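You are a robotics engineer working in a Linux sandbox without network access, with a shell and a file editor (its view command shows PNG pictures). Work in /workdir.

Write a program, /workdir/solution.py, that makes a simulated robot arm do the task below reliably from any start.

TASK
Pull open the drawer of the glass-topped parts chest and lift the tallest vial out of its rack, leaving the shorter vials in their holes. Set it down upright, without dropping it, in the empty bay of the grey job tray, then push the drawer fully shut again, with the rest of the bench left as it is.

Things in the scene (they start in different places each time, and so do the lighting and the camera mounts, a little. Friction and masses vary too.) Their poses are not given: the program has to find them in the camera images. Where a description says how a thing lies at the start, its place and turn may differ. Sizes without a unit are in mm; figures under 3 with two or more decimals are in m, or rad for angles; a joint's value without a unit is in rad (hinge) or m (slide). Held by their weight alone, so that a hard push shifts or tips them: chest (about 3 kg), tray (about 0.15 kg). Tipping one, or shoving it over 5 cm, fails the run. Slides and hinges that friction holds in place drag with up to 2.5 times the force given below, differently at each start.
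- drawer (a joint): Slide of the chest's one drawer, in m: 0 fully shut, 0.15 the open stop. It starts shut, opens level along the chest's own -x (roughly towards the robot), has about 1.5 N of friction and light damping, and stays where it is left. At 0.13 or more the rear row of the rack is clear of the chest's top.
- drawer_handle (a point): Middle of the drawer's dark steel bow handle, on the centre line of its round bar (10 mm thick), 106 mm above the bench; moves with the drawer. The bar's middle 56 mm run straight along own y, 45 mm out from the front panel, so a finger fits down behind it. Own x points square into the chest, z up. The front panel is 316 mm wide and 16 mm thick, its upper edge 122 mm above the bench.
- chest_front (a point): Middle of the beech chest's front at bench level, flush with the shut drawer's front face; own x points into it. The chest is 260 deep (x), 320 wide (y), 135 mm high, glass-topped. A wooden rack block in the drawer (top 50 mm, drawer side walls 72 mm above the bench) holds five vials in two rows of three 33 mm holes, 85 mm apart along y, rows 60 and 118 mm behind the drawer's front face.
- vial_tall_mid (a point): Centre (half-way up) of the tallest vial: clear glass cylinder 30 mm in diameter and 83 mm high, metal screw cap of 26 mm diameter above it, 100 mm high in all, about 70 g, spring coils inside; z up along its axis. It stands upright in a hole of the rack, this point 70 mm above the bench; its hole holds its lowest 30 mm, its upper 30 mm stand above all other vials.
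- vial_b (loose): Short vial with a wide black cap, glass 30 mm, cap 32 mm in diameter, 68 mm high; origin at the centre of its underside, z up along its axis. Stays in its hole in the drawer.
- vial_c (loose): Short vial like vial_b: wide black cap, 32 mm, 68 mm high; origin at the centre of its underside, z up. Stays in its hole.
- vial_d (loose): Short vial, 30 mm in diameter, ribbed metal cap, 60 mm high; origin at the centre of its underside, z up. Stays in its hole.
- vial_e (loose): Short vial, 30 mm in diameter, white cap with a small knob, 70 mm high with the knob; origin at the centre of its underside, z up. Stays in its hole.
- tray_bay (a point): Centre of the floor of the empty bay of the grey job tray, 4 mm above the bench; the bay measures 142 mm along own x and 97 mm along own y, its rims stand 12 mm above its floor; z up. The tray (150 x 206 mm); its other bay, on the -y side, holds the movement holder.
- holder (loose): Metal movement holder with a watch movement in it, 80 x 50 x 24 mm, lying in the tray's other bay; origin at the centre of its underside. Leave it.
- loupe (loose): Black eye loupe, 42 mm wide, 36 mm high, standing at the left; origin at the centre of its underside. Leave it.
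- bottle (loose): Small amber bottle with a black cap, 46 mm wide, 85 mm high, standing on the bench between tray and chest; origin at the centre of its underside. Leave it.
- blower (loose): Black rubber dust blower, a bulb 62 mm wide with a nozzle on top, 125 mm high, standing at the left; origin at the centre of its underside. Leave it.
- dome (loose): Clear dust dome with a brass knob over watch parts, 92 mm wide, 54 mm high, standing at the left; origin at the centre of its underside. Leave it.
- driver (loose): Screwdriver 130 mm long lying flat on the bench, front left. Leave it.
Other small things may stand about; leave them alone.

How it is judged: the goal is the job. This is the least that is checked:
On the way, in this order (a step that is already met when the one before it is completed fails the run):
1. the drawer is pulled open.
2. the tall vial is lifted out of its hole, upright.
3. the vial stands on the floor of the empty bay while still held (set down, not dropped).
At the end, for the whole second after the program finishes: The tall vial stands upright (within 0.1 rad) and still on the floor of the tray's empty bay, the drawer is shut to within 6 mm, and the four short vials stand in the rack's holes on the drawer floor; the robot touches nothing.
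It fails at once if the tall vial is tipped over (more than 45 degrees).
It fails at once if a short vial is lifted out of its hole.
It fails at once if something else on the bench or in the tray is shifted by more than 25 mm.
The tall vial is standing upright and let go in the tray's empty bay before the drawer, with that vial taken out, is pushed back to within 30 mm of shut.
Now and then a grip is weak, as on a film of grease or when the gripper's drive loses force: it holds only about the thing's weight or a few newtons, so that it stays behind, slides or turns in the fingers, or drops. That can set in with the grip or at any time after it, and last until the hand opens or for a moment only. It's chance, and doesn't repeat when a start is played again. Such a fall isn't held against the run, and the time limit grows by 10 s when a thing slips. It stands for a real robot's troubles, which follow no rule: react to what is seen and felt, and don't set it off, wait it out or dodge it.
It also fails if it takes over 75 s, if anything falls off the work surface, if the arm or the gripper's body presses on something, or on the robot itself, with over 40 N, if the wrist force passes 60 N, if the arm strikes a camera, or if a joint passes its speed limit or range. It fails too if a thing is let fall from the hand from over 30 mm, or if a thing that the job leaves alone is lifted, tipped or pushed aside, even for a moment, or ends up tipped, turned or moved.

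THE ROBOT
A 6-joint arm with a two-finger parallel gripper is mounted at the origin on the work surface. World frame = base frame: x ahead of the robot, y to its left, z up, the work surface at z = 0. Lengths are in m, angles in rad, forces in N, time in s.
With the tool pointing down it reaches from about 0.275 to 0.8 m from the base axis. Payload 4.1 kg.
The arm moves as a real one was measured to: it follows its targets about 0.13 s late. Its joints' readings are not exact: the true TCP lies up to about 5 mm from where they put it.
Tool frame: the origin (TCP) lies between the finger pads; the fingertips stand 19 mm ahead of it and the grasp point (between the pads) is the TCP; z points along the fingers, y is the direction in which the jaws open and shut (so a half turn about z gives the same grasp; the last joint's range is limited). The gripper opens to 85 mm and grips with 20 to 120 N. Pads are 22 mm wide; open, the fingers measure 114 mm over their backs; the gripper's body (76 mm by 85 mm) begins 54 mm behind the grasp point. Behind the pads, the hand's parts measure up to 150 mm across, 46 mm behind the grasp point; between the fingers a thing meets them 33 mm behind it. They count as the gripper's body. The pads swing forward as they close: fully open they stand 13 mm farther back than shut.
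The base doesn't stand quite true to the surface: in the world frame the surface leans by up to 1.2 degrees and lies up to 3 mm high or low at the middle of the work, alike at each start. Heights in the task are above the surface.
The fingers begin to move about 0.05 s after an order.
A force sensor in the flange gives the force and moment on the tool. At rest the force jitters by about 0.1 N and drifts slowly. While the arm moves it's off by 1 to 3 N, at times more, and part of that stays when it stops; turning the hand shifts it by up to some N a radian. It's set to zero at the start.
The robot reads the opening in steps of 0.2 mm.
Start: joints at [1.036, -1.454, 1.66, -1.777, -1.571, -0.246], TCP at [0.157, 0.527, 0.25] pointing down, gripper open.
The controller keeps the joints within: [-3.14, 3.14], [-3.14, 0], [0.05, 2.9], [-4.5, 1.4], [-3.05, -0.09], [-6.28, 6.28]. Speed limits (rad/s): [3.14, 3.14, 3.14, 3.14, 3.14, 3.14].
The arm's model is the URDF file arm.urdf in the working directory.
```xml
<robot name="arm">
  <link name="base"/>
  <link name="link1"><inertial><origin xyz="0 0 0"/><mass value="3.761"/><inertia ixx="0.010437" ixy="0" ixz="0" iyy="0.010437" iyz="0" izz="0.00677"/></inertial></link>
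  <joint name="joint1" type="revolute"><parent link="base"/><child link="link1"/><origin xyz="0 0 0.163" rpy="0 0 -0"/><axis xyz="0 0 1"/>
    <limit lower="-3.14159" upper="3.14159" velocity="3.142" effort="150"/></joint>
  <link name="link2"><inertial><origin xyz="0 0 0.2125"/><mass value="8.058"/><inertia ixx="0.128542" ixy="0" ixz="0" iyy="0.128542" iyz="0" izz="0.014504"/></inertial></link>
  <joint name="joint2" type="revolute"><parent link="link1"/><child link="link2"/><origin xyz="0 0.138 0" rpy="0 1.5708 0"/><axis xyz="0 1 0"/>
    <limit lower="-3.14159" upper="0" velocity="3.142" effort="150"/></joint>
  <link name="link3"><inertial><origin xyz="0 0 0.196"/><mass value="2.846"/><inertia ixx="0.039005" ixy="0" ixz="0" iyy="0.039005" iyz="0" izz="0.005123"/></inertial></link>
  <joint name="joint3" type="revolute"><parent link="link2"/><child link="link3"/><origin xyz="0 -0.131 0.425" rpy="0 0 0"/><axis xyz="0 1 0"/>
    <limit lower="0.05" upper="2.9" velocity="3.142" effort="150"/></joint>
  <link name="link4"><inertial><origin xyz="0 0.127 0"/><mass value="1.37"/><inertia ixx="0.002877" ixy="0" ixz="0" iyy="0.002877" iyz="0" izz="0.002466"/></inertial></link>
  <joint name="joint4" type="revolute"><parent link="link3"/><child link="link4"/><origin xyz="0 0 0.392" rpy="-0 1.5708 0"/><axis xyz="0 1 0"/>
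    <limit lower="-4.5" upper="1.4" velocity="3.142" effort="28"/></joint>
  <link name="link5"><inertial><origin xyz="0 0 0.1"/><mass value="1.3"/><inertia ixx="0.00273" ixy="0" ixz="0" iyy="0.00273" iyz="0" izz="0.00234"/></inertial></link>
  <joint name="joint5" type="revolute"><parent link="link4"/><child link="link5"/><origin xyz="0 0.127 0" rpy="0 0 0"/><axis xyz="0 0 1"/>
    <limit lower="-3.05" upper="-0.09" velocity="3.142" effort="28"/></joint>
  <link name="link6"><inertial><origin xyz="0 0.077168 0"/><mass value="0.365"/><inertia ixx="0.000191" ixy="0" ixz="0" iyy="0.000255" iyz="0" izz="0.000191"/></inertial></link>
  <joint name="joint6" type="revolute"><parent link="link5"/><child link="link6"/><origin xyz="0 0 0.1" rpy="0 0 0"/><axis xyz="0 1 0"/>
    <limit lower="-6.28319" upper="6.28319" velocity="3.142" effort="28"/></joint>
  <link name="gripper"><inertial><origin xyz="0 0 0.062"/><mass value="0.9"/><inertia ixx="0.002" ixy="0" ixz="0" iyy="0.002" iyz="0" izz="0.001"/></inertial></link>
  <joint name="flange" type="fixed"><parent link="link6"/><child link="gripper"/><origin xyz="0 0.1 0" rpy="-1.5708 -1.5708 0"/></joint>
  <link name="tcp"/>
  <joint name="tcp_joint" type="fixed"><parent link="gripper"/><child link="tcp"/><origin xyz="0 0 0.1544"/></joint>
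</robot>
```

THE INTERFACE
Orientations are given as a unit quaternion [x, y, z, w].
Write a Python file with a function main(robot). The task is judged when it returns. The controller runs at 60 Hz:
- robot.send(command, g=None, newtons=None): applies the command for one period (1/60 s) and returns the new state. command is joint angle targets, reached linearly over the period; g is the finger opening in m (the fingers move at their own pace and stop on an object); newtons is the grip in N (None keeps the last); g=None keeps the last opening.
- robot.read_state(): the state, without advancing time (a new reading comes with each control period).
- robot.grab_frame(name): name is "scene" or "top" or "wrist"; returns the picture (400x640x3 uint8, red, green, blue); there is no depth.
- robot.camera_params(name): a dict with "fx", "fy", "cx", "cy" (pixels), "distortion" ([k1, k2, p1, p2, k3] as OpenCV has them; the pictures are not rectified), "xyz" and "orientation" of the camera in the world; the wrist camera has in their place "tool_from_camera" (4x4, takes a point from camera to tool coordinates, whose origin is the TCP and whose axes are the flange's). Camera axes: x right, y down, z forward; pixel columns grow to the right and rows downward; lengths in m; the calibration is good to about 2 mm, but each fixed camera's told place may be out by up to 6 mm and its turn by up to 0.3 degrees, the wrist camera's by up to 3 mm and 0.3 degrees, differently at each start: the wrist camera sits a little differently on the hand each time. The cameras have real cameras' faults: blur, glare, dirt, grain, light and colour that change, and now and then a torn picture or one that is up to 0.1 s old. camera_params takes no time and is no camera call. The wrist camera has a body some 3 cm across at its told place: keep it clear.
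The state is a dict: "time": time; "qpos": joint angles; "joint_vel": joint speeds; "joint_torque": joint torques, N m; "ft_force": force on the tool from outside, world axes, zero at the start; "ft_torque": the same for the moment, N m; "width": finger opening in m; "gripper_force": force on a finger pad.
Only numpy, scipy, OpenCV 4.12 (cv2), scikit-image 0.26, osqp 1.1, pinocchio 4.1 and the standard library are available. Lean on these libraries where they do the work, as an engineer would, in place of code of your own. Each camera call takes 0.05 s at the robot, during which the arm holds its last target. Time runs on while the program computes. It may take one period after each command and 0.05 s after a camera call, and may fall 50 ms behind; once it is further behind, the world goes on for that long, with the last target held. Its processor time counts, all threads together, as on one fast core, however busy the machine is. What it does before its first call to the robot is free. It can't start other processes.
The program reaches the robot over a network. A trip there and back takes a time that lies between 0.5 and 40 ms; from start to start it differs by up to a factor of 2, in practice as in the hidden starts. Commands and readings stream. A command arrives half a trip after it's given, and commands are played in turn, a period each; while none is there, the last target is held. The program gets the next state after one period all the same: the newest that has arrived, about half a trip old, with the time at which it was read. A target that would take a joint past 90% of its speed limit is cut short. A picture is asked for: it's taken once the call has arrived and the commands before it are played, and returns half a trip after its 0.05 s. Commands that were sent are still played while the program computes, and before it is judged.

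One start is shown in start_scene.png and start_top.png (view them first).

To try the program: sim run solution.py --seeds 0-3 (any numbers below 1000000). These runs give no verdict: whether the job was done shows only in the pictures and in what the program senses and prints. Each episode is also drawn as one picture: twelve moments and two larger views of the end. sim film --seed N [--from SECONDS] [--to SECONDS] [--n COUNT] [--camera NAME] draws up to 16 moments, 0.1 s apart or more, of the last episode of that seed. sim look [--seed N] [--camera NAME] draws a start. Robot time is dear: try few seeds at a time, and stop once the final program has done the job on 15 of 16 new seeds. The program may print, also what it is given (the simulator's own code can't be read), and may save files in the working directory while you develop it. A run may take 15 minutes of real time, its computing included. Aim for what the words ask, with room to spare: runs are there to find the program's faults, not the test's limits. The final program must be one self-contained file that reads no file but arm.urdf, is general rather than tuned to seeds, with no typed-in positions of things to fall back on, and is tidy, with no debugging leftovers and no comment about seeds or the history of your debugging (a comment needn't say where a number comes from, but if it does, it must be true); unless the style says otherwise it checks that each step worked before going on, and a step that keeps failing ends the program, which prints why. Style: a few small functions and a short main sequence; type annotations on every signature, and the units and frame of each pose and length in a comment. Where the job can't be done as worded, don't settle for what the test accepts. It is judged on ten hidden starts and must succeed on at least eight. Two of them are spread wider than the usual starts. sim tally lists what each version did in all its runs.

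View /workdir/start_scene.png

View /workdir/start_top.png

```bash
cd /workdir; ls -la; sim --help; sim run --help; sim look --help; sim film --help; nproc; python3 -V
```

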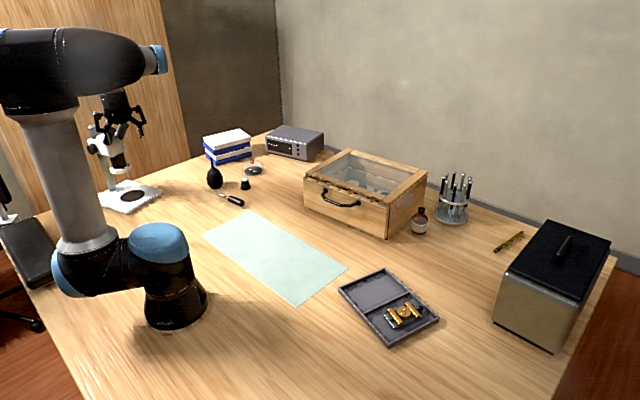

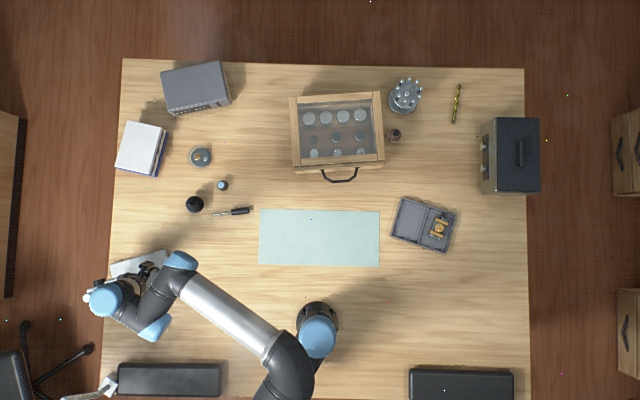

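```text
total 732
drwxr-xr-x  3 agent agent   4096 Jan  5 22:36 .
drwxr-xr-x 23 root  root    4096 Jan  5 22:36 ..
-rw-r--r--  1 agent agent   2853 Jan  1  1970 arm.urdf
drwxr-xr-x  2 agent agent   4096 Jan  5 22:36 pics
-rw-r--r--  1 agent agent 389211 Jan  1  1970 start_scene.png
-rw-r--r--  1 agent agent 338486 Jan  1  1970 start_top.png
usage: sim [-h] {run,look,film,tally} ...

positional arguments:
  {run,look,film,tally}

options:
  -h, --help            show this help message and exit
usage: sim run [-h] [--seeds SEEDS] [--film] program

positional arguments:
  program

options:
  -h, --help     show this help message and exit
  --seeds SEEDS
  --film
usage: sim look [-h] [--seed SEED] [--camera CAMERA]

options:
  -h, --help       show this help message and exit
  --seed SEED
  --camera CAMERA
usage: sim film [-h] [--seed SEED] [--from START] [--to STOP] [--n N]
                [--camera CAMERA]

options:
  -h, --help       show this help message and exit
  --seed SEED
  --from START
  --to STOP
  --n N
  --camera CAMERA
4
Python 3.13.15
```

```bash
cd /workdir; for s in 0 1 2 3 4 5; do sim look --seed $s --camera top; done; sim look --seed 0 --camera wrist; sim look --seed 1; ls -la pics; sim tally; cat arm.urdf | tail -8
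```

```text
picture: /workdir/pics/look_1.png
picture: /workdir/pics/look_2.png
picture: /workdir/pics/look_3.png
picture: /workdir/pics/look_4.png
picture: /workdir/pics/look_5.png
picture: /workdir/pics/look_6.png
picture: /workdir/pics/look_7.png
picture: /workdir/pics/look_8.png
total 2496
drwxr-xr-x 2 agent agent   4096 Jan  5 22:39 .
drwxr-xr-x 3 agent agent   4096 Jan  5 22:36 ..
-rw-r--r-- 1 agent agent 255943 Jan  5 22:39 look_1.png
-rw-r--r-- 1 agent agent 261064 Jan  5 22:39 look_2.png
-rw-r--r-- 1 agent agent 476802 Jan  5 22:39 look_3.png
-rw-r--r-- 1 agent agent 346572 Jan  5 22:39 look_4.png
-rw-r--r-- 1 agent agent 268364 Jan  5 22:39 look_5.png
-rw-r--r-- 1 agent agent 251801 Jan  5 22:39 look_6.png
-rw-r--r-- 1 agent agent 363309 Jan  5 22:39 look_7.png
-rw-r--r-- 1 agent agent 310695 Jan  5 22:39 look_8.png
no runs yet
  <link name="link6"><inertial><origin xyz="0 0.077168 0"/><mass value="0.365"/><inertia ixx="0.000191" ixy="0" ixz="0" iyy="0.000255" iyz="0" izz="0.000191"/></inertial></link>
  <joint name="joint6" type="revolute"><parent link="link5"/><child link="link6"/><origin xyz="0 0 0.1" rpy="0 0 0"/><axis xyz="0 1 0"/>
    <limit lower="-6.28319" upper="6.28319" velocity="3.142" effort="28"/></joint>
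  <link name="gripper"><inertial><origin xyz="0 0 0.062"/><mass value="0.9"/><inertia ixx="0.002" ixy="0" ixz="0" iyy="0.002" iyz="0" izz="0.001"/></inertial></link>
  <joint name="flange" type="fixed"><parent link="link6"/><child link="gripper"/><origin xyz="0 0.1 0" rpy="-1.5708 -1.5708 0"/></joint>
  <link name="tcp"/>
  <joint name="tcp_joint" type="fixed"><parent link="gripper"/><child link="tcp"/><origin xyz="0 0 0.1544"/></joint>
</robot>
```

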